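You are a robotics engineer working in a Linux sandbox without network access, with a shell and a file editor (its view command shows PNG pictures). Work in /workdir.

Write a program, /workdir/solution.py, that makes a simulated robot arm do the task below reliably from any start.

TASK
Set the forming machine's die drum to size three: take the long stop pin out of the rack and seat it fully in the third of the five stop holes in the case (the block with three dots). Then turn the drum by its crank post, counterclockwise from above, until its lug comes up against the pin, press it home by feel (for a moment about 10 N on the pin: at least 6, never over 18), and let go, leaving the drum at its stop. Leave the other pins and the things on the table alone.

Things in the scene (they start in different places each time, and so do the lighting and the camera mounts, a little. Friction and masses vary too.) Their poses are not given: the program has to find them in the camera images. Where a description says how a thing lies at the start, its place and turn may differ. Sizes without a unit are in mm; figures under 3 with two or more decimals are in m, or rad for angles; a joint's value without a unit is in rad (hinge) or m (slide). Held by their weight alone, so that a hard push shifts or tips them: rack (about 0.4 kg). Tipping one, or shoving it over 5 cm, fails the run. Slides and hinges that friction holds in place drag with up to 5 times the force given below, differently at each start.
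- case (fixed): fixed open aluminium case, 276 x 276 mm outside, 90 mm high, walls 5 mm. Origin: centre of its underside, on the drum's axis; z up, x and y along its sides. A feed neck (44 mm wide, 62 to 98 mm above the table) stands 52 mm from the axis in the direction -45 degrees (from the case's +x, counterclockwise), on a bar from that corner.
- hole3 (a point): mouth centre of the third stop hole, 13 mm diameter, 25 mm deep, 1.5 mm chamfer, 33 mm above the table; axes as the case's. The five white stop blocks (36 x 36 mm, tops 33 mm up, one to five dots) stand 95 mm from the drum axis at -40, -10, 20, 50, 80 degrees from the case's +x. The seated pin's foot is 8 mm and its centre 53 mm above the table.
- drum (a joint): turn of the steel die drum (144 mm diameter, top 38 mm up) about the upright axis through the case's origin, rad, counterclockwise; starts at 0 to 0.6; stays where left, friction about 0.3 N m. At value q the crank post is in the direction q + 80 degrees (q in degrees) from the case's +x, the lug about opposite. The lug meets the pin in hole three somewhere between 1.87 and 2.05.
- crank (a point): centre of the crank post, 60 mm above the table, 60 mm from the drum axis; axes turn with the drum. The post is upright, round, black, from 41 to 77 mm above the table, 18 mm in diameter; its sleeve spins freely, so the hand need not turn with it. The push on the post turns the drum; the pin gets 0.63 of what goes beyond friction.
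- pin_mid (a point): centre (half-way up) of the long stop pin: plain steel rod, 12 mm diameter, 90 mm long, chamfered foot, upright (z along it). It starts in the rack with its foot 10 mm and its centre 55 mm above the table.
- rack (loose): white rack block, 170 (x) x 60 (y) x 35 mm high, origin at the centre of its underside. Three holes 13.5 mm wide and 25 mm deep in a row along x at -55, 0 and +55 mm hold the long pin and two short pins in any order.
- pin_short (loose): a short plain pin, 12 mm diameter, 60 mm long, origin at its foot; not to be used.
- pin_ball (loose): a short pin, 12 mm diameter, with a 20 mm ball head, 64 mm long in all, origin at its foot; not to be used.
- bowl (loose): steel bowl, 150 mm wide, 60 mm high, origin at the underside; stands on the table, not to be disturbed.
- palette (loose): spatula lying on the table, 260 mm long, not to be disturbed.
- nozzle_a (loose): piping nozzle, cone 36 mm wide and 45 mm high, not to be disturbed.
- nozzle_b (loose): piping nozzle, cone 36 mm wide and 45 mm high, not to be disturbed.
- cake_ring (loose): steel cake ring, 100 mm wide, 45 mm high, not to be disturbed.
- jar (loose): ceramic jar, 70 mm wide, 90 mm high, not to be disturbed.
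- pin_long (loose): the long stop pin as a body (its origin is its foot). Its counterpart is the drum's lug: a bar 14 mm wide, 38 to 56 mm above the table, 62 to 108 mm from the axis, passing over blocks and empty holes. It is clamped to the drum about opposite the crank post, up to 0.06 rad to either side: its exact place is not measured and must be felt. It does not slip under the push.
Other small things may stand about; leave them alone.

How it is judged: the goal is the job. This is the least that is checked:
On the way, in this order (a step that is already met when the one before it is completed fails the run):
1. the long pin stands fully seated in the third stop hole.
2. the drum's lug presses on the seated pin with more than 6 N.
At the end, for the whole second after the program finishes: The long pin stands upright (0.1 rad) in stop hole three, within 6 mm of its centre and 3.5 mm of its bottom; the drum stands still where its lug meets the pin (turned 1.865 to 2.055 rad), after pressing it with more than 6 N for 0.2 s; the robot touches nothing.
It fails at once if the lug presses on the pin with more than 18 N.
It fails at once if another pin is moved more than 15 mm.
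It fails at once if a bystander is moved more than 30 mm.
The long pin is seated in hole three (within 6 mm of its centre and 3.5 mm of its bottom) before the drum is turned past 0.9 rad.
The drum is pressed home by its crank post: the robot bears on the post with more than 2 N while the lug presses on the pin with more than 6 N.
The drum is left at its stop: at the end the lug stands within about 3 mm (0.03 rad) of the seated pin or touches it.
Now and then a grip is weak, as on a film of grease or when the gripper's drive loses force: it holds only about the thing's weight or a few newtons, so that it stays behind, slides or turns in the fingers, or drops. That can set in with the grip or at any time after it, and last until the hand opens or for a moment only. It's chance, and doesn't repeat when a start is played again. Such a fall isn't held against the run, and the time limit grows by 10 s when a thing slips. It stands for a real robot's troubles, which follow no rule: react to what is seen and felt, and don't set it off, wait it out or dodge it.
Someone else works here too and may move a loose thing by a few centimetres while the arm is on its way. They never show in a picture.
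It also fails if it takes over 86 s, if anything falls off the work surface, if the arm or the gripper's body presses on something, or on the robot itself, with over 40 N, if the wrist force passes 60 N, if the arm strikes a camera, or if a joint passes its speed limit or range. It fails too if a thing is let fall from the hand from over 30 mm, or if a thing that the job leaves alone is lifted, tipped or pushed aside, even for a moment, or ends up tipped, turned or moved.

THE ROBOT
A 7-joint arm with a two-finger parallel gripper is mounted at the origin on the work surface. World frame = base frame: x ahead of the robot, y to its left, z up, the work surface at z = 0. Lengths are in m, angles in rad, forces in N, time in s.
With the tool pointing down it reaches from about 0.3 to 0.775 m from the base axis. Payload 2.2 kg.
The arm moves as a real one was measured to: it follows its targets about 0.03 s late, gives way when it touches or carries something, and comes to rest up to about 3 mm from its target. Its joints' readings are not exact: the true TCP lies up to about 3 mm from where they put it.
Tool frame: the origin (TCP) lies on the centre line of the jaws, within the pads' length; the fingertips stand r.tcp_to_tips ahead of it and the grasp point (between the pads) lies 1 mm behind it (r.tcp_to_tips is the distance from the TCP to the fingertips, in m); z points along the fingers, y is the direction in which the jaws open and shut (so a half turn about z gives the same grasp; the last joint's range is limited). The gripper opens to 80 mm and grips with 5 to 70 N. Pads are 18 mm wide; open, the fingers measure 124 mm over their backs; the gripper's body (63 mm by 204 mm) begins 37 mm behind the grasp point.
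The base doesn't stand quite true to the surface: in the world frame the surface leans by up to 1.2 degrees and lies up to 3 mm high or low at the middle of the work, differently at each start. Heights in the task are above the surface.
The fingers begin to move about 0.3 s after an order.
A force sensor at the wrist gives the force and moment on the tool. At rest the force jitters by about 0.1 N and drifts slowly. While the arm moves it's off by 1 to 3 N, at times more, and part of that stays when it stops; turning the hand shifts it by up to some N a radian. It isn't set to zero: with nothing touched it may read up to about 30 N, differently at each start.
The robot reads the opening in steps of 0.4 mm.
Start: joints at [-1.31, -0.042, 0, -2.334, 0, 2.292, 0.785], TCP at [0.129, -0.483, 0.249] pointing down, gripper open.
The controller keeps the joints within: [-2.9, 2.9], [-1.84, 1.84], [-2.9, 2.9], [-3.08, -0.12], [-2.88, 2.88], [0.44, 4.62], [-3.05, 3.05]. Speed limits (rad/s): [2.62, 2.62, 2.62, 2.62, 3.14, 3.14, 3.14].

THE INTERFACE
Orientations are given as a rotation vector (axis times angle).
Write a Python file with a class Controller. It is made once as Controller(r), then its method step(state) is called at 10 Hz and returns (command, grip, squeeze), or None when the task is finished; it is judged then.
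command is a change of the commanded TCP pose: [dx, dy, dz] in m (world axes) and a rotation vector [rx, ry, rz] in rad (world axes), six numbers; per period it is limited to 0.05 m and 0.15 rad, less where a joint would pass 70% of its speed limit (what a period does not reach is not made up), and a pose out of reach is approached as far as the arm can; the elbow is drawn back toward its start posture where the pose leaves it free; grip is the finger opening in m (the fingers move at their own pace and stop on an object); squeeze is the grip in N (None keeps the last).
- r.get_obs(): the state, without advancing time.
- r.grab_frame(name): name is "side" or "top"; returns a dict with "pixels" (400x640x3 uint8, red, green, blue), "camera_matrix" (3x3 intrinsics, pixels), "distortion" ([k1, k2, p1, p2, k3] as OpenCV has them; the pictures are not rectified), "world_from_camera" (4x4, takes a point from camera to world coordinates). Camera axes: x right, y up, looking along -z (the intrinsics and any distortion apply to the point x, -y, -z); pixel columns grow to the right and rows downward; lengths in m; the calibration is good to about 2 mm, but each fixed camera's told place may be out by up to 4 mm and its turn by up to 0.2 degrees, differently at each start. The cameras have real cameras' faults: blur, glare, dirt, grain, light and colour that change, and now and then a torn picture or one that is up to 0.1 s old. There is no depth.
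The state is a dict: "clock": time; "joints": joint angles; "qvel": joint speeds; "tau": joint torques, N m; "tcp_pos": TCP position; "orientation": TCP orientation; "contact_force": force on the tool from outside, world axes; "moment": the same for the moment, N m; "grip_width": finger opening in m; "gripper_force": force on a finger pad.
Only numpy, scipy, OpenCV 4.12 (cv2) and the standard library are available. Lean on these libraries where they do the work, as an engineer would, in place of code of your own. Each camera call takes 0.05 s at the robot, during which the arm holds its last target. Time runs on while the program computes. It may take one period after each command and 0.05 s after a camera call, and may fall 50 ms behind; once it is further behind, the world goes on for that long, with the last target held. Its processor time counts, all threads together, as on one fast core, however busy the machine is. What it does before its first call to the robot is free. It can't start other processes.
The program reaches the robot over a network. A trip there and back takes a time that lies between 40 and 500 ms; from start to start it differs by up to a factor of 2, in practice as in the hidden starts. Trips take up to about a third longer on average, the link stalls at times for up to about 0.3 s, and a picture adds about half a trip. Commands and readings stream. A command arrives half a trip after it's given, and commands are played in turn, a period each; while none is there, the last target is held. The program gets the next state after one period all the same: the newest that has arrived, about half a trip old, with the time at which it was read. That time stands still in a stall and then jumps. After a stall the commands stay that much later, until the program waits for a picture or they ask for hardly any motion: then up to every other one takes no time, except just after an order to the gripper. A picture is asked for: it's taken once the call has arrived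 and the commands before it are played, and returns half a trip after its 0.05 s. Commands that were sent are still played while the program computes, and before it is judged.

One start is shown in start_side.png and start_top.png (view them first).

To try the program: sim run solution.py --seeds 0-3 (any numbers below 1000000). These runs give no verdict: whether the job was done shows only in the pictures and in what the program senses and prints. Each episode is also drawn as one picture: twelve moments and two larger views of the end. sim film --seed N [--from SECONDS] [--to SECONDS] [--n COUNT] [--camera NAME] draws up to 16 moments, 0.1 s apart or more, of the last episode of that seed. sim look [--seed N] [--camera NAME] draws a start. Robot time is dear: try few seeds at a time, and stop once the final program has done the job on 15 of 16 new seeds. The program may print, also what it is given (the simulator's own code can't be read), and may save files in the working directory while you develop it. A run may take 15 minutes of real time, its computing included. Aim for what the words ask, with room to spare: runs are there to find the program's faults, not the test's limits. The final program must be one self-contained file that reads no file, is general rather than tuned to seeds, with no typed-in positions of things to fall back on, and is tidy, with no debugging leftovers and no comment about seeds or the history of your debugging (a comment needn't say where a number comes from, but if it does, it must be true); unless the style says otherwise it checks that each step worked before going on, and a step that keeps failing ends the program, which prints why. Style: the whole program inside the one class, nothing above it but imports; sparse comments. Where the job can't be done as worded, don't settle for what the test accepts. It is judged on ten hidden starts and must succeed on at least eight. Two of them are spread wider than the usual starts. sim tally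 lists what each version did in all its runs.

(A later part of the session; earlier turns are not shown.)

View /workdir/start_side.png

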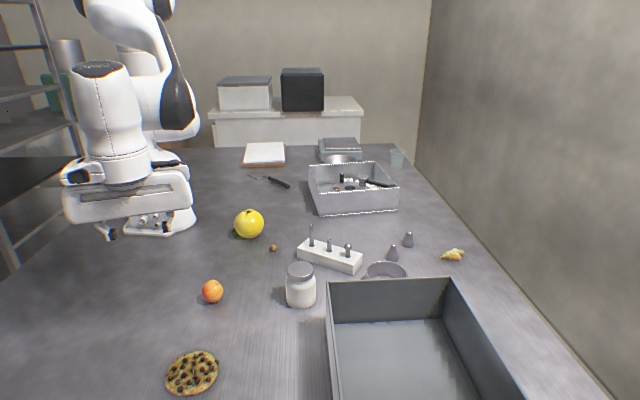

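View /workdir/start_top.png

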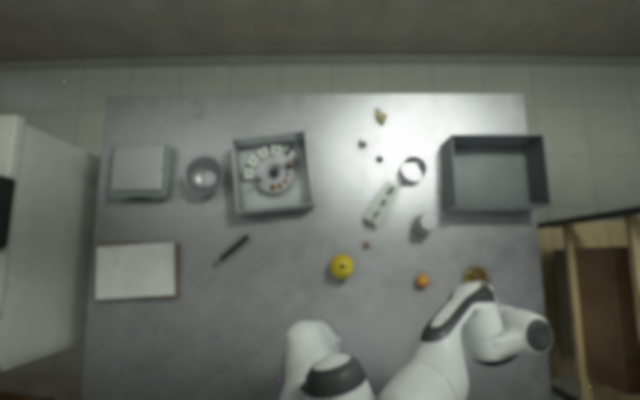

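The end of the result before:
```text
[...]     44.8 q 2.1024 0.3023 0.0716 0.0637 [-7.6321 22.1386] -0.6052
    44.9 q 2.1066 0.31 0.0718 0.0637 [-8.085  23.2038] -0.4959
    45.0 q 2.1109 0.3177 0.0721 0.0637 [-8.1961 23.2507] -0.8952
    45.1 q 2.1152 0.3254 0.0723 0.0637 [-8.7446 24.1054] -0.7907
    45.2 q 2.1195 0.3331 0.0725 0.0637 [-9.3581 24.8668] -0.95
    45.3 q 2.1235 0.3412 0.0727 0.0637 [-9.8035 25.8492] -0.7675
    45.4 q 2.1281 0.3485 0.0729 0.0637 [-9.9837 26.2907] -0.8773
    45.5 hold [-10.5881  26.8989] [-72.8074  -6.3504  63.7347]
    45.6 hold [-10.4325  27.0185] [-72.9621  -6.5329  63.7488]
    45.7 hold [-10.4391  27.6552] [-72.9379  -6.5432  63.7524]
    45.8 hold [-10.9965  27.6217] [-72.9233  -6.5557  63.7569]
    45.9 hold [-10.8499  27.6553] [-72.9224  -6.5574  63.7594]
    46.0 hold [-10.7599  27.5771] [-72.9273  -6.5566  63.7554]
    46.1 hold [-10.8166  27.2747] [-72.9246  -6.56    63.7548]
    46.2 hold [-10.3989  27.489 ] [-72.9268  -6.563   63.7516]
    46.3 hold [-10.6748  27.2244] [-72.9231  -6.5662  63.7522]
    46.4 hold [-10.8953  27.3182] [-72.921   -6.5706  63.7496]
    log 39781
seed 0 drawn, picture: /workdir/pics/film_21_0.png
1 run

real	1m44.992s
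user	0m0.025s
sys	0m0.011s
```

View /workdir/pics/film_21_0.png

```bash
cd /workdir; cat > dev/show.py <<'E'
import sys,pickle,numpy as np
np.set_printoptions(precision=1,suppress=True,linewidth=220,floatmode='fixed')
L,fr=pickle.load(open('data/log_%s.pkl'%sys.argv[1],'rb'))
a,b=float(sys.argv[2]),float(sys.argv[3]); st=int(sys.argv[4]) if len(sys.argv)>4 else 1
f0=None
for s in L[::st]:
    if a<=s['clock']<=b:
        if f0 is None: f0,m0=s['contact_force'],s['moment']
        print('%.2f'%s['clock'],s['tips']*1000,(s['target']-s['tips'])*1000,'F',s['contact_force']-f0,'M',(s['moment']-m0)*100,'w%.1f g%.0f'%(s['grip_width']*1000,s['gripper_force']),s['where'][-30:])
E
python3 dev/show.py 39781 6 14.5; python3 dev/show.py 39781 17.5 30.5
```

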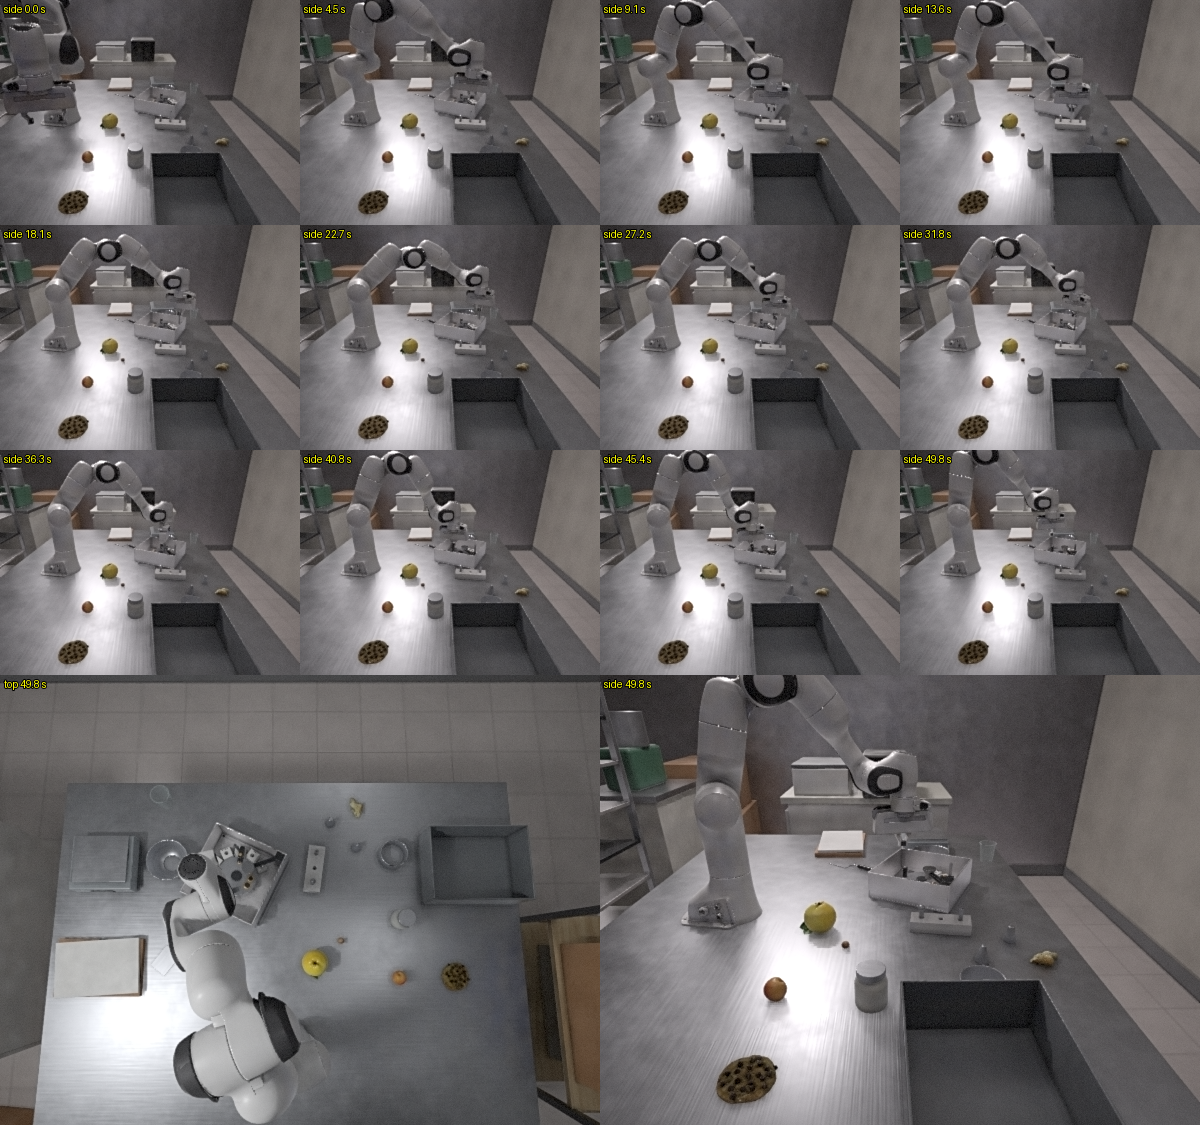

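```text
6.03 [602.4 -98.9 115.5] [-0.9  1.4  0.4] F [0.0 0.0 0.0] M [0.0 0.0 0.0] w0.4 g0 align/settle/wait
6.12 [602.4 -98.3 115.8] [-0.9  0.8  0.1] F [-0.1  0.2  0.0] M [ 0.2 -1.0  1.7] w0.4 g0 align/settle
6.23 [602.2 -98.7 115.7] [-0.7  1.2  0.2] F [-0.3 -0.1  0.1] M [-2.3  2.2  0.7] w0.4 g0 align/settle
6.33 [602.2 -99.0 115.5] [-0.7  1.5  0.4] F [-0.1 -0.2 -0.2] M [-1.3  0.3  1.0] w0.4 g0 align/settle
6.43 [602.3 -98.8 115.6] [-0.8  1.3 -1.1] F [-0.3 -0.1 -0.1] M [-1.0  0.4  2.3] w0.4 g0 feel
6.80 [602.2 -98.7 115.6] [-0.7  1.2 -2.7] F [-0.0  0.1  0.2] M [0.2 0.4 0.9] w0.4 g0 feel
6.91 [601.8 -99.0 114.9] [-0.3  1.5 -3.5] F [-0.4  0.1  0.0] M [-2.5 -0.2  1.4] w0.4 g0 feel
7.00 [601.3 -98.8 113.8] [ 0.2  1.3 -3.9] F [-0.3  0.3  0.1] M [-0.6  1.9  2.8] w0.4 g0 feel
7.11 [601.3 -98.5 112.1] [ 0.2  1.0 -3.7] F [-0.3  0.3  0.1] M [-0.1 -0.0  0.6] w0.4 g0 feel
7.20 [601.3 -98.6 110.5] [ 0.2  1.1 -3.6] F [-0.2  0.2 -0.0] M [0.5 0.5 0.9] w0.4 g0 feel
7.31 [601.3 -98.8 108.9] [ 0.2  1.3 -3.5] F [ 0.1 -0.1 -0.1] M [-1.6 -0.2  0.1] w0.4 g0 feel
7.41 [601.3 -98.7 107.5] [ 0.2  1.2 -3.6] F [-0.4 -0.1  0.2] M [-1.3  0.9  2.4] w0.4 g0 feel
7.51 [601.3 -98.6 106.0] [ 0.2  1.1 -3.6] F [-0.2  0.2 -0.2] M [-0.6  0.4  1.7] w0.4 g0 feel
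7.61 [601.3 -98.6 104.5] [ 0.3  1.1 -3.5] F [-0.0  0.0 -0.1] M [-1.3  0.7  1.1] w0.4 g0 feel
7.71 [601.2 -98.7 102.9] [ 0.3  1.2 -3.5] F [-0.2  0.1  0.0] M [-0.0  0.1  1.1] w0.4 g0 feel
7.81 [601.2 -98.6 101.5] [ 0.3  1.1 -3.6] F [-0.2  0.1  1.3] M [2.5 5.7 0.1] w0.4 g1 feel
7.91 [601.7 -98.7 101.3] [-0.2  1.2 -3.4] F [-0.2  0.0  4.2] M [ 0.9  3.1 -0.1] w0.4 g2 settle/wait
8.01 [601.9 -98.7 101.3] [-0.4  1.2 -3.4] F [-0.1 -0.1  5.1] M [0.5 0.8 0.7] w0.4 g2 settle/wait
8.10 [602.0 -98.7 101.2] [-0.4  1.2 -3.3] F [0.2 0.3 5.6] M [ 0.1 -0.0  0.6] w0.4 g3 settle
8.20 [602.0 -98.7 101.2] [-0.5  1.2 -1.3] F [ 0.1 -0.1  5.4] M [ 1.3  2.2 -0.3] w0.4 g3 move
8.30 [602.1 -98.8 101.3] [-0.6  1.3  2.6] F [0.2 0.0 4.8] M [0.3 1.8 1.3] w0.4 g3 move
8.41 [602.3 -98.7 101.5] [-0.8  1.2  4.5] F [-0.1 -0.2  1.4] M [-1.0 -0.1  0.4] w0.4 g1 move
8.51 [602.4 -98.8 102.5] [-0.8  1.3  3.4] F [-0.2  0.4 -0.6] M [-1.1  1.8  0.8] w0.4 g0 set_grip/wait
8.61 [602.4 -98.9 105.5] [-0.9  1.4  0.4] F [-0.2 -0.5 -0.0] M [-1.9  0.6  1.3] w0.4 g0 set_grip/wait
8.71 [602.3 -98.8 106.6] [-0.8  1.2 -0.7] F [ 0.1 -0.3  0.1] M [-0.6  0.2  2.3] w0.4 g0 set_grip/wait
8.81 [601.9 -98.7 106.2] [-0.4  1.2 -0.3] F [-0.1 -0.2 -0.2] M [-0.3  2.3  1.0] w0.4 g0 set_grip/wait
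8.91 [601.8 -98.7 106.1] [-0.3  1.2 -0.2] F [-0.2 -0.2 -0.1] M [0.3 1.4 0.4] w2.0 g0 set_grip
9.00 [601.8 -98.7 106.1] [-0.3  1.2 -0.2] F [-0.2 -0.1 -0.2] M [-0.1  2.5 -0.8] w9.9 g0 set_grip
9.11 [601.8 -98.7 106.0] [-0.3  1.2 -0.1] F [-0.2 -0.2 -0.1] M [-0.9  0.6  1.4] w20.1 g0 set_grip
9.21 [601.7 -98.7 106.0] [-0.2  1.2 -0.1] F [-0.3 -0.3 -0.2] M [-0.8  0.4  1.3] w30.0 g0 set_grip
9.31 [601.7 -98.7 106.0] [-0.2  1.2 -0.0] F [-0.1 -0.3 -0.0] M [-1.2  0.7  1.3] w33.6 g0 set_grip
9.41 [601.7 -98.7 105.9] [-0.2  1.2 -0.0] F [-0.2  0.0  0.0] M [0.0 2.3 0.9] w34.0 g0 set_grip
9.45 [601.7 -98.7 105.9] [-0.2  1.2 -1.0] F [-0.0 -0.1 -0.2] M [-0.3  1.2  0.4] w34.0 g0 move
9.61 [601.7 -98.7 105.9] [-0.2  1.2 -3.8] F [ 0.0 -0.2 -0.1] M [-1.9 -0.1  1.0] w34.0 g0 move
9.71 [601.6 -98.7 105.6] [-0.1  1.2 -7.6] F [-0.0 -0.1  0.1] M [-1.8 -0.0  0.1] w34.0 g0 move
9.81 [601.2 -98.6 103.3] [  0.3   1.1 -10.3] F [-0.3 -0.3  0.5] M [-1.6  2.0  1.1] w34.0 g0 move
9.90 [601.1 -98.6  98.8] [  0.4   1.1 -11.3] F [-0.6  0.3 -0.0] M [-1.0  0.8  1.1] w34.0 g0 move
10.01 [600.9 -98.6  92.6] [  0.6   1.1 -10.4] F [-0.5  0.2 -0.4] M [0.2 0.9 2.3] w34.0 g0 move
10.11 [600.7 -98.5  87.2] [  0.8   1.0 -10.0] F [-0.2 -0.1  0.1] M [-0.5  2.4  0.4] w34.0 g0 move
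10.21 [600.5 -98.5  81.9] [ 1.0  1.0 -8.9] F [-0.5  0.2 -0.2] M [-0.5  0.6  0.5] w34.0 g0 move
10.31 [600.5 -98.5  76.9] [ 1.0  1.0 -6.6] F [-0.2 -0.5 -0.2] M [-1.2 -0.1  2.3] w34.0 g0 move
10.41 [600.6 -98.5  72.8] [ 0.9  1.0 -3.5] F [-0.6  0.1 -0.1] M [-1.2  1.4  1.2] w34.0 g0 move
10.50 [600.7 -98.5  70.3] [ 0.8  1.0 -1.1] F [-0.0  0.0  0.1] M [-0.7  1.3  1.1] w34.0 g0 align/settle/wait
10.61 [600.8 -98.5  69.5] [ 0.7  1.0 -0.2] F [-0.2 -0.2 -0.3] M [ 0.6  0.8 -1.0] w34.0 g0 align/settle/wait
10.71 [601.1 -98.6  69.7] [ 0.4  1.1 -0.4] F [-0.1 -0.1 -0.0] M [-1.4  0.0  0.7] w34.0 g0 align/settle
10.81 [601.2 -98.6  69.7] [ 1.0  1.0 -0.9] F [-0.2 -0.1  0.1] M [-1.0  1.8  0.4] w34.0 g0 align/move
10.91 [601.2 -98.6  69.7] [ 1.0  1.0 -0.9] F [ 0.1 -0.0  0.1] M [0.1 0.1 0.8] w34.0 g0 align/settle/wait
11.01 [601.4 -98.6  69.6] [ 0.7  1.0 -0.9] F [-0.1 -0.1  0.0] M [0.5 1.6 0.5] w34.0 g0 align/settle/wait
11.11 [601.6 -98.7  69.4] [ 0.5  1.1 -0.6] F [-0.3 -0.0 -0.1] M [-0.8 -0.6  0.9] w34.0 g0 align/settle
11.20 [601.6 -98.7  69.4] [ 0.5  1.1 -0.6] F [-0.0 -0.0  0.1] M [-1.4  1.2  1.3] w34.0 g0 set_grip/wait
11.45 [601.6 -98.6  69.4] [ 0.5  1.0 -0.6] F [-0.3  0.0 -0.0] M [-1.0  0.4 -0.0] w34.0 g0 set_grip/wait
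11.55 [601.6 -98.7  69.4] [ 0.5  1.1 -0.6] F [0.1 0.2 0.1] M [-1.5  1.8  0.2] w34.0 g0 set_grip/wait
11.65 [601.6 -98.7  69.4] [ 0.5  1.1 -0.6] F [-0.2  0.1  0.1] M [-0.9  0.9  0.3] w34.0 g0 set_grip/wait
11.75 [601.6 -98.6  69.4] [ 0.5  1.0 -0.6] F [-0.1 -0.3  0.0] M [0.6 1.0 1.4] w32.4 g0 set_grip
11.85 [601.6 -98.7  69.4] [ 0.5  1.0 -0.6] F [-0.3 -0.1  0.1] M [-2.1  0.8  0.3] w24.1 g0 set_grip
11.95 [601.6 -98.7  69.3] [ 0.5  1.1 -0.6] F [-0.5 -0.1 -0.5] M [ 0.9 12.4  2.0] w14.2 g0 set_grip
12.05 [601.6 -98.7  69.3] [ 0.5  1.1 -0.5] F [-1.4  0.1  0.6] M [ 2.4 23.6  0.1] w10.7 g60 set_grip
12.15 [601.6 -98.7  69.3] [ 0.5  1.1 -0.5] F [-1.0  0.1  0.7] M [ 3.3 23.5  0.5] w10.7 g60 settle/wait
12.25 [601.6 -98.7  69.3] [ 0.5  1.1 -0.5] F [-0.9  0.1  0.7] M [ 2.3 23.5 -0.0] w10.7 g60 settle/wait
12.35 [601.6 -98.7  69.3] [ 0.5  1.1 -0.5] F [-0.9 -0.1  0.7] M [ 2.3 26.1  1.8] w10.7 g60 settle
12.45 [601.6 -98.7  69.3] [0.5 1.1 0.3] F [-1.1 -0.1  0.9] M [ 2.7 23.0  2.1] w10.7 g60 move
12.55 [601.6 -98.7  69.3] [0.5 1.1 2.5] F [-1.0 -0.0  1.0] M [ 1.9 23.5  1.3] w10.7 g60 move
12.65 [601.7 -98.7  69.4] [0.4 1.1 5.8] F [-1.2  0.1 -0.2] M [ 2.8 29.5  2.1] w10.7 g60 move
12.75 [601.8 -98.7  69.9] [0.4 1.1 9.3] F [-1.6 -0.0 -1.7] M [ 3.6 30.6 -0.4] w10.7 g60 move
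12.85 [602.0 -98.8  73.2] [ 0.1  1.2 10.7] F [-1.6  0.1 -1.8] M [ 3.6 31.1  1.2] w10.7 g60 move
12.95 [602.5 -98.9  78.6] [-0.3  1.3 10.0] F [-1.4 -0.2 -1.2] M [ 2.2 29.7 -0.1] w10.7 g60 move
13.05 [602.6 -98.9  83.7] [-0.5  1.3  9.6] F [-1.1 -0.2 -1.3] M [ 0.3 27.4  1.0] w10.7 g60 move
13.14 [602.7 -98.9  87.7] [-0.5  1.3  9.7] F [-0.8 -0.3 -1.4] M [ 0.6 26.8  1.3] w10.7 g60 move
13.25 [602.7 -99.0  92.6] [-0.6  1.4  8.2] F [-0.6 -0.0 -1.5] M [-1.5 11.9 -0.1] w10.7 g60 move
13.35 [603.4 -99.0  97.2] [-1.2  1.4  5.7] F [ 0.3 -0.1 -0.7] M [-0.4 -1.5  0.9] w10.7 g60 move
13.44 [603.2 -98.9 100.4] [-1.1  1.3  3.4] F [-0.5  0.4 -0.9] M [-1.4  2.0  0.2] w10.7 g60 move
13.55 [603.2 -98.9 102.4] [-1.0  1.3  1.3] F [-0.2  0.1 -1.0] M [-0.1  2.2  0.7] w10.7 g60 settle/wait
13.64 [603.1 -98.9 103.0] [-1.0  1.3  0.8] F [-0.1 -0.2 -1.3] M [-0.6  1.0  1.8] w10.7 g60 settle/wait
13.75 [602.9 -98.9 102.8] [-0.8  1.3  0.9] F [-0.4 -0.0 -1.1] M [0.8 0.0 0.8] w10.7 g60 settle
13.85 [602.9 -98.9 102.8] [-0.7  1.3  4.6] F [ 0.0 -0.0 -1.2] M [-0.2  0.5  0.8] w10.7 g60 move
14.09 [602.9 -98.9 102.9] [-0.8  1.3 14.0] F [-0.3 -0.1 -1.7] M [-0.9  3.1  1.5] w10.7 g60 move
14.19 [603.3 -99.0 105.8] [-1.1  1.4 24.7] F [-0.1 -0.2 -2.5] M [-0.2 -0.4  0.2] w10.7 g60 move
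14.28 [603.5 -99.1 114.5] [-1.4  1.5 31.5] F [ 0.1 -0.1 -2.5] M [-1.4  0.4  1.4] w10.7 g60 move
14.39 [603.5 -99.1 131.5] [-1.3  1.5 29.9] F [ 0.2 -0.4 -1.4] M [ 0.5 -2.6  1.7] w10.7 g60 move
14.49 [603.0 -99.0 148.3] [-0.9  1.3 26.6] F [-0.1  0.4 -0.8] M [0.7 0.7 1.0] w10.7 g60 move
17.59 [689.4 163.8 135.5] [0.1 1.5 1.1] F [0.0 0.0 0.0] M [0.0 0.0 0.0] w10.7 g60 align/settle
17.69 [689.4 163.8 135.6] [0.1 2.2 1.6] F [-0.1 -0.2 -0.2] M [ 1.6 -0.7 -0.8] w10.7 g60 align/move
17.79 [689.4 163.8 135.6] [0.1 2.9 2.1] F [-0.2 -0.3 -0.1] M [ 1.7 -1.6 -1.0] w10.7 g60 align/move
17.89 [689.4 164.0 135.6] [0.1 2.8 2.1] F [-0.2 -0.0 -0.1] M [ 0.4 -0.8 -0.7] w10.7 g60 align/settle/wait
17.99 [689.6 164.8 136.0] [-0.0  1.9  1.7] F [-0.1 -0.0  0.1] M [ 2.1 -0.4 -1.3] w10.7 g60 align/settle/wait
18.09 [689.8 165.7 136.4] [-0.2  1.1  1.2] F [-0.2 -0.1  0.4] M [ 4.3 -2.1 -1.2] w10.7 g60 align/settle
18.19 [689.8 165.5 136.5] [0.7 0.8 1.2] F [-0.1 -0.3  0.2] M [ 1.8 -0.9 -0.7] w10.7 g60 feel
18.49 [689.8 165.4 136.5] [1.5 0.4 1.2] F [-0.0 -0.1  0.1] M [ 2.4 -0.4 -1.0] w10.7 g60 feel
18.60 [690.2 164.8 136.8] [2.0 0.6 0.9] F [-0.5  0.0  0.2] M [ 2.0  0.3 -0.9] w10.7 g60 feel
18.70 [690.9 164.2 137.4] [2.2 0.8 0.3] F [ 0.1 -0.3  0.0] M [ 0.8 -0.9 -1.8] w10.7 g60 feel
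18.79 [691.7 163.9 137.4] [2.4 0.6 0.2] F [ 0.0 -0.2  0.1] M [ 2.9 -0.0 -2.9] w10.7 g60 feel
18.90 [692.7 163.5 137.0] [2.2 0.6 0.6] F [ 0.0 -0.1 -0.2] M [ 3.2 -1.2 -0.7] w10.7 g60 feel
19.00 [693.7 163.1 136.9] [2.2 0.6 0.7] F [-0.2 -0.6 -0.0] M [ 2.3 -1.2 -0.5] w10.7 g60 feel
19.10 [694.5 162.7 137.1] [2.2 0.6 0.5] F [ 0.1 -0.2  0.1] M [ 2.9 -1.3 -0.4] w10.7 g60 feel
19.20 [695.4 162.3 137.1] [2.2 0.5 0.4] F [-0.0 -0.2  0.2] M [ 2.7 -0.0 -1.5] w10.7 g60 feel
19.29 [696.2 161.9 137.0] [2.3 0.4 0.5] F [-0.3 -0.3 -0.2] M [ 1.9 -0.5 -1.4] w10.7 g60 feel
19.39 [697.1 161.5 137.0] [2.3 0.4 0.6] F [-0.1  0.1 -0.0] M [ 1.5 -0.8 -0.6] w10.7 g60 feel
19.50 [698.1 161.1 137.0] [2.3 0.3 0.5] F [-0.2 -0.0  0.1] M [ 3.3  0.4 -0.5] w10.7 g60 feel
19.59 [698.9 160.7 137.0] [2.3 0.3 0.5] F [-0.1  0.1 -0.1] M [ 4.6 -0.7 -0.8] w10.7 g60 feel
19.70 [699.9 160.2 137.0] [2.3 0.4 0.5] F [ 0.0 -0.1 -0.4] M [ 2.6  0.1 -0.9] w10.7 g60 feel
19.80 [700.8 159.7 136.9] [2.2 0.4 0.5] F [-0.1  0.4  0.1] M [3.3 0.7 0.4] w10.7 g60 feel
19.90 [701.2 159.6 136.8] [2.8 0.1 0.6] F [-1.5  0.4  0.2] M [14.6 27.7 -1.3] w10.7 g60 feel
20.00 [701.5 159.6 136.8] [ 3.3 -0.3  0.6] F [-2.1  0.7  0.5] M [20.8 53.5 -2.8] w10.7 g60 feel
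20.10 [701.8 159.5 136.8] [ 3.0 -0.3  0.6] F [-3.3  0.9  0.9] M [33.3 80.6 -2.1] w10.7 g60 settle/wait
20.20 [702.1 159.5 136.8] [ 2.7 -0.2  0.6] F [-3.7  1.1  1.2] M [ 39.5 101.5  -2.8] w10.7 g60 settle/wait
20.30 [702.2 159.5 136.8] [ 2.6 -0.3  0.6] F [-4.0  1.3  1.1] M [ 41.5 102.3  -1.6] w10.7 g60 settle
20.40 [702.2 159.5 136.8] [-0.4  1.1  0.6] F [-4.2  1.3  0.8] M [ 39.6 100.9  -0.9] w10.7 g60 move
20.49 [702.2 159.5 136.8] [-8.7  4.9  0.5] F [-4.1  1.3  0.8] M [ 37.4 100.1  -0.7] w10.7 g60 move
20.60 [701.2 160.0 136.2] [-20.0   9.9   1.0] F [ 1.3 -0.5  0.0] M [ -2.4 -14.1  -1.6] w10.7 g60 move
20.70 [695.3 162.6 135.6] [-26.3  15.0   1.5] F [ 1.9 -0.9 -0.7] M [ -6.0 -18.5  -0.6] w10.7 g60 move
20.80 [681.9 169.4 135.8] [-5.1 24.0  1.5] F [-0.0 -1.3 -0.0] M [-5.6 -2.0 -1.0] w10.7 g60 move
20.90 [669.1 179.2 137.0] [15.5 30.1  0.4] F [-3.4 -1.5 -0.9] M [-14.0  39.9  -2.5] w10.7 g60 move
20.99 [671.8 192.5 138.9] [20.0 31.4 -1.3] F [-1.9 -1.4  0.7] M [-4.4 16.0 -2.5] w10.7 g60 move
21.09 [683.0 209.2 137.7] [14.8 26.7 -0.0] F [ 1.4 -0.1  0.2] M [ 2.6 -8.7 -1.9] w10.7 g60 move
21.20 [691.7 225.2 135.1] [10.1 18.9  2.7] F [ 0.7  0.1 -0.1] M [ 5.3 -6.2 -2.0] w10.7 g60 move
21.30 [697.2 236.9 136.1] [ 6.0 10.2  1.8] F [ 0.1  1.4 -0.4] M [12.1 -3.4 -1.1] w10.7 g60 move
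21.39 [700.8 244.1 137.5] [2.5 3.1 0.3] F [0.1 1.0 0.4] M [11.8 -5.3 -1.8] w10.7 g60 align/settle/wait
21.50 [703.0 246.9 137.2] [0.3 0.2 0.6] F [ 0.2  0.6 -0.2] M [10.5 -4.9  0.1] w10.7 g60 align/settle/wait
21.60 [703.3 246.3 136.7] [-0.0  0.8  1.1] F [ 0.4 -0.3  0.2] M [ 0.5 -5.2 -2.2] w10.7 g60 align/settle
21.70 [703.4 246.1 136.7] [-0.1  1.0  1.1] F [-0.2 -0.1 -0.1] M [ 3.4 -2.6 -0.5] w10.7 g60 align/settle
21.80 [703.4 246.1 136.7] [-0.2  1.6  1.6] F [ 0.1  0.0 -0.0] M [ 3.4 -1.0 -1.2] w10.7 g60 align/move
21.90 [703.4 246.1 136.7] [-0.2  2.1  2.2] F [-0.1  0.1 -0.1] M [ 3.2 -1.3 -3.0] w10.7 g60 align/move
22.00 [703.5 246.2 136.9] [-0.3  1.9  2.0] F [-0.2 -0.0  0.1] M [ 2.1 -1.9 -0.9] w10.7 g60 align/settle/wait
22.10 [703.6 246.9 137.4] [-0.4  1.2  1.5] F [-0.1 -0.1  0.4] M [ 3.7 -1.9  0.0] w10.7 g60 align/settle/wait
22.19 [703.4 247.2 137.5] [-0.3  0.9  1.4] F [ 0.1  0.2 -0.0] M [ 2.6 -1.1 -0.8] w10.7 g60 align/settle
22.30 [703.5 246.9 137.5] [-0.4  1.2  1.4] F [-0.0  0.1 -0.1] M [ 1.0 -1.4 -0.8] w10.7 g60 align/settle
22.40 [703.6 246.8 137.5] [0.0 2.2 1.4] F [-0.1 -0.1 -0.1] M [ 3.2 -1.0 -0.8] w10.7 g60 feel
22.50 [703.5 246.9 137.5] [0.5 3.0 1.4] F [ 0.1 -0.1 -0.1] M [ 1.0 -0.1 -1.2] w10.7 g60 feel
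22.60 [703.5 247.5 137.9] [1.0 3.3 1.0] F [-0.2 -0.0 -0.0] M [ 1.3 -1.7 -0.6] w10.7 g60 feel
22.70 [703.6 248.5 138.6] [1.3 3.2 0.3] F [-0.1  0.0  0.1] M [ 1.0 -0.6 -2.1] w10.7 g60 feel
22.80 [704.0 249.5 138.6] [1.3 3.1 0.3] F [ 0.0  0.1 -0.1] M [ 2.6 -0.7 -2.3] w10.7 g60 feel
22.89 [704.6 250.2 138.2] [1.2 3.3 0.8] F [0.2 0.2 0.1] M [ 3.2 -2.5 -1.5] w10.7 g60 feel
22.99 [705.1 251.0 138.2] [1.2 3.4 0.8] F [-0.2  0.1 -0.1] M [ 1.3 -2.1 -1.0] w10.7 g60 feel
23.10 [705.5 252.0 138.4] [1.2 3.3 0.6] F [-0.2  0.1  0.1] M [ 1.6 -0.5 -0.3] w10.7 g60 feel
23.19 [705.9 252.9 138.5] [1.2 3.4 0.5] F [-0.2 -0.3  0.2] M [ 1.8  0.4 -0.6] w10.7 g60 feel
23.30 [706.4 253.8 138.3] [1.2 3.3 0.7] F [-0.0 -0.0  0.1] M [ 2.6 -0.3 -2.8] w10.7 g60 feel
23.40 [706.9 254.7 138.3] [1.1 3.4 0.7] F [-0.0 -0.2  0.2] M [ 2.3 -1.8 -0.4] w10.7 g60 feel
23.50 [707.3 255.6 138.4] [1.1 3.3 0.6] F [ 0.1  0.1 -0.1] M [ 1.6 -1.8 -1.4] w10.7 g60 feel
23.60 [707.7 256.5 138.4] [1.2 3.3 0.6] F [ 0.2 -0.0  0.1] M [ 1.9 -2.0 -0.5] w10.7 g60 feel
23.70 [708.2 257.4 138.4] [1.2 3.4 0.7] F [-0.4 -0.6  0.5] M [-7.3  4.9 -2.4] w10.7 g60 feel
23.80 [708.4 257.7 138.3] [1.4 4.0 0.7] F [-0.6 -1.2  0.3] M [-23.0  16.1  -2.2] w10.7 g60 feel
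23.90 [708.7 258.0 138.3] [1.5 4.6 0.7] F [-1.0 -1.7  0.4] M [-40.2  27.7   0.4] w10.7 g60 feel
24.00 [708.9 258.2 138.3] [1.4 4.3 0.7] F [-1.8 -2.6  0.3] M [-54.6  38.3  -0.4] w10.7 g60 settle/wait
24.06 [709.0 258.4 138.4] [1.2 4.1 0.7] F [-1.9 -2.9  0.4] M [-68.2  46.4  -0.8] w10.7 g60 settle/wait
24.06 [709.0 258.4 138.4] [1.2 4.1 0.7] F [-1.9 -2.9  0.4] M [-68.2  46.4  -0.8] w10.7 g60 settle
24.06 [709.0 258.4 138.4] [1.2 4.1 0.7] F [-1.9 -2.9  0.4] M [-68.2  46.4  -0.8] w10.7 g60 settle
24.40 [709.3 258.6 138.3] [1.0 3.9 0.7] F [-2.1 -3.3  0.3] M [-75.9  53.2  -0.0] w10.7 g60 settle
24.50 [709.3 258.6 138.3] [-0.6  0.7  0.7] F [-2.1 -3.4  0.4] M [-75.1  54.2  -1.4] w10.7 g60 move
24.60 [709.3 258.6 138.3] [-4.8 -8.0  0.5] F [-1.9 -3.1  0.5] M [-75.4  52.9  -0.7] w10.7 g60 move
24.70 [709.3 258.3 138.2] [-11.1 -20.5   0.3] F [-1.6 -2.1  0.3] M [-49.7  35.9   1.8] w10.7 g60 move
24.80 [708.7 256.1 137.6] [-18.1 -34.0   0.6] F [0.5 1.6 0.2] M [ 19.9 -10.3  -0.6] w10.7 g60 move
24.90 [704.4 247.2 137.0] [-22.0 -41.9   0.7] F [ 0.3  1.7 -0.3] M [20.3 -5.1  0.4] w10.7 g60 move
25.00 [697.7 231.1 137.5] [-23.6 -42.8  -0.2] F [-0.5 -0.0 -0.2] M [ 8.7 -3.6  0.2] w10.7 g60 move
25.10 [690.1 213.3 137.9] [-22.8 -39.3  -2.3] F [-0.0 -0.0  0.0] M [ 3.0 -4.7  0.2] w10.7 g60 move
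25.20 [681.4 196.5 137.1] [-14.3 -22.2 -15.8] F [ 0.3 -0.4  0.7] M [ 6.0 -1.1  0.5] w10.7 g60 move
25.29 [673.6 181.7 136.2] [ -6.6  -7.3 -24.6] F [-0.0 -0.4  0.3] M [ 2.3  1.9 -1.2] w10.7 g60 move
25.39 [667.0 169.1 133.5] [ -0.1   5.4 -25.4] F [-1.5 -2.7  2.3] M [-25.6  11.5  -3.2] w10.7 g60 move
25.50 [665.4 169.5 119.7] [  1.6   5.0 -11.6] F [ 0.4 -0.6  0.4] M [-2.6  0.2 -1.3] w10.7 g60 align/settle/wait
25.60 [665.4 174.3 104.8] [1.6 0.2 3.2] F [ 0.1  0.2 -2.8] M [13.3  2.2 -0.5] w10.7 g60 align/settle/wait
25.70 [666.6 174.2 102.9] [0.4 0.2 5.1] F [-0.7 -0.3 -0.7] M [ 3.2  0.9 -0.6] w10.7 g60 align/settle
25.80 [667.9 172.9 107.7] [-0.9  1.6  0.3] F [-0.3 -0.6  0.6] M [-2.6 -4.1 -1.1] w10.7 g60 align/settle
25.90 [667.3 172.8 108.6] [-0.3  1.6 -0.6] F [0.1 0.2 0.3] M [ 5.8 -4.9 -0.6] w10.7 g60 align/settle
26.00 [666.8 172.8 107.5] [0.2 1.7 0.5] F [ 0.1 -0.1 -0.1] M [ 2.7 -1.1 -0.3] w10.7 g60 align/settle
26.10 [666.7 172.8 107.4] [0.3 2.5 0.8] F [-0.0 -0.2  0.4] M [ 1.1 -3.5 -1.3] w10.7 g60 align/move
26.20 [666.7 172.8 107.4] [0.4 3.3 1.1] F [-0.3 -0.2 -0.1] M [ 3.2 -1.3 -1.8] w10.7 g60 align/move
26.30 [666.7 172.9 107.4] [0.4 3.2 1.1] F [ 0.1 -0.1 -0.2] M [-0.4 -2.3 -1.5] w10.7 g60 align/settle/wait
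26.40 [666.7 173.7 107.6] [0.4 2.4 0.9] F [ 0.1 -0.3  0.1] M [1.9 1.2 0.2] w10.7 g60 align/settle/wait
26.50 [666.8 174.5 108.0] [0.3 1.6 0.6] F [-0.1  0.0  0.4] M [ 4.1  0.4 -0.9] w10.7 g60 align/settle
26.60 [666.9 174.6 108.0] [ 0.3  1.5 -0.9] F [-0.2 -0.3  0.1] M [-0.4 -1.4 -1.9] w10.7 g60 feel
26.69 [666.9 174.6 108.0] [ 0.3  1.6 -2.4] F [0.0 0.0 0.1] M [ 2.5 -2.7 -2.0] w10.7 g60 feel
26.80 [666.8 174.6 107.9] [ 0.3  1.6 -3.9] F [-0.1 -0.3  0.2] M [ 3.4 -1.9 -0.5] w10.7 g60 feel
26.90 [666.5 174.5 106.8] [ 0.6  1.7 -4.2] F [-0.3 -0.4  0.2] M [ 1.5 -0.6 -0.8] w10.7 g60 feel
26.92 [666.4 174.5 106.5] [ 0.7  1.8 -5.4] F [-0.0 -0.1 -0.0] M [ 0.5 -0.6 -0.0] w10.7 g60 feel
26.92 [666.4 174.5 106.5] [ 0.7  1.8 -6.9] F [-0.0 -0.1 -0.0] M [ 0.5 -0.6 -0.0] w10.7 g60 feel
27.20 [666.5 174.5 103.3] [ 0.5  1.8 -5.2] F [-0.1 -0.3  0.3] M [ 3.8 -1.1 -1.3] w10.7 g60 feel
27.30 [666.4 174.5 102.9] [ 0.6  1.8 -6.3] F [ 0.3 -0.1  0.0] M [ 2.5 -1.3 -0.2] w10.7 g60 feel
27.39 [666.3 174.5 101.3] [ 0.7  1.9 -6.2] F [-0.1  0.0 -0.2] M [ 1.5 -2.1 -1.8] w10.7 g60 feel
27.50 [666.3 174.5  99.1] [ 0.7  1.9 -5.5] F [-0.2 -0.0  0.7] M [-4.9  7.3 -1.5] w10.7 g60 feel
27.60 [666.0 174.4  97.8] [ 0.9  2.0 -5.8] F [-0.6 -0.8  0.5] M [-16.3  12.0  -0.7] w10.7 g60 feel
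27.70 [666.0 174.4  96.5] [ 0.9  2.0 -6.0] F [-0.5 -0.9  0.3] M [-16.7  12.7  -0.9] w10.7 g60 feel
27.80 [666.0 174.4  94.8] [ 1.0  2.1 -5.8] F [-0.4 -0.6  0.4] M [-15.2  12.2   0.0] w10.7 g60 feel
27.90 [665.9 174.3  93.2] [ 1.0  2.1 -5.6] F [-0.5 -1.0  0.3] M [-14.2  10.1  -1.3] w10.7 g60 feel
27.99 [665.9 174.3  91.9] [ 1.0  2.2 -5.8] F [-0.5 -0.7  0.3] M [-15.9  11.2  -1.3] w10.7 g60 feel
28.10 [665.9 174.3  90.4] [ 1.0  2.2 -5.8] F [-0.1 -0.8  0.5] M [-15.1   8.8  -1.0] w10.7 g60 feel
28.20 [665.8 174.3  88.8] [ 1.0  2.2 -5.7] F [-0.5 -0.7 -0.0] M [-14.8   6.7  -0.4] w10.7 g60 feel
28.30 [665.8 174.3  87.3] [ 1.0  2.3 -5.7] F [-0.4 -0.4  0.4] M [-11.9   6.3  -1.6] w10.7 g60 feel
28.40 [665.8 174.3  85.8] [ 1.0  2.3 -5.7] F [-0.4 -0.7  0.5] M [-13.9   6.7  -0.7] w10.7 g60 feel
28.42 [665.8 174.3  85.5] [ 1.0  2.3 -7.0] F [-0.7 -0.5  0.8] M [-13.4   6.0  -1.6] w10.7 g60 feel
28.42 [665.8 174.3  85.5] [ 1.0  2.3 -8.5] F [-0.7 -0.5  0.8] M [-13.4   6.0  -1.6] w10.7 g60 feel
28.70 [665.8 174.3  81.4] [ 1.0  2.3 -5.8] F [-0.2 -0.8  0.3] M [-14.8   6.2  -1.9] w10.7 g60 feel
28.80 [665.8 174.3  80.4] [ 1.0  2.3 -6.3] F [-0.2 -0.8  0.4] M [-16.3   6.3  -1.2] w10.7 g60 feel
28.90 [665.8 174.3  79.3] [ 1.0  2.4 -6.7] F [-0.3 -1.0  0.5] M [-15.4   4.7  -1.9] w10.7 g60 feel
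28.99 [665.8 174.3  77.6] [ 1.0  2.4 -6.6] F [ 0.0 -1.0  0.6] M [-16.8   3.8   0.6] w10.7 g60 feel
29.09 [665.8 174.4  75.9] [ 1.0  2.4 -6.3] F [-0.2 -0.9  0.2] M [-16.9   4.7  -1.2] w10.7 g60 feel
29.19 [665.9 174.4  75.5] [ 0.8  2.4 -7.4] F [-1.5 -1.5  3.4] M [-25.8  32.5  -1.5] w10.7 g60 feel
29.30 [665.9 174.4  75.4] [ 0.8  2.4 -8.8] F [-1.5 -1.3  5.3] M [-27.1  39.7  -0.5] w10.7 g60 feel
29.40 [666.0 174.4  75.3] [ 0.7  2.4 -8.7] F [-2.4 -1.8  8.4] M [-33.4  59.1  -0.9] w10.7 g60 settle/wait
29.50 [666.0 174.4  75.2] [ 0.7  2.4 -8.6] F [-3.1 -1.6 11.1] M [-39.7  75.3  -1.3] w10.7 g60 settle/wait
29.59 [666.1 174.5  75.1] [ 0.6  2.3 -8.5] F [-4.0 -2.1 13.5] M [-45.2  92.0  -0.1] w10.7 g60 settle
29.70 [666.2 174.5  75.0] [ 0.6  2.3 -8.4] F [-4.4 -2.3 16.0] M [-45.6 112.2  -2.7] w10.7 g60 set_grip/wait
29.80 [666.2 174.5  75.0] [ 0.5  2.3 -8.4] F [-5.0 -2.5 16.8] M [-49.8 119.3  -1.1] w10.7 g60 set_grip/wait
29.90 [667.0 175.2  74.7] [-0.3  1.6 -8.1] F [-3.8 -1.4 15.8] M [-34.8  94.9  -1.0] w11.5 g20 set_grip/wait
30.00 [667.0 175.2  74.7] [-0.3  1.6 -8.1] F [-4.0 -1.7 15.8] M [-31.7  95.9  -0.2] w11.5 g20 set_grip/wait
30.10 [667.0 175.2  74.7] [-0.3  1.6 -8.1] F [-3.9 -1.7 16.1] M [-32.4  95.8  -0.3] w11.5 g20 set_grip
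30.15 [666.8 175.2  74.0] [-0.1  1.6 -7.4] F [-0.3 -0.4  3.8] M [ 2.5 -5.9 -0.6] w13.0 g0 set_grip
30.15 [666.8 175.2  74.0] [-0.1  1.6 -7.4] F [-0.3 -0.4  3.8] M [ 2.5 -5.9 -0.6] w13.0 g0 set_grip
30.40 [667.0 175.6  64.9] [-0.2  1.2  1.7] F [ 0.4 -0.1  1.1] M [ 2.5 -3.6 -1.5] w27.7 g0 set_grip
30.50 [667.4 175.7  66.9] [-0.7  1.1 -0.3] F [ 0.1 -0.1  1.5] M [ 1.9  0.2 -0.7] w28.0 g0 set_grip
```

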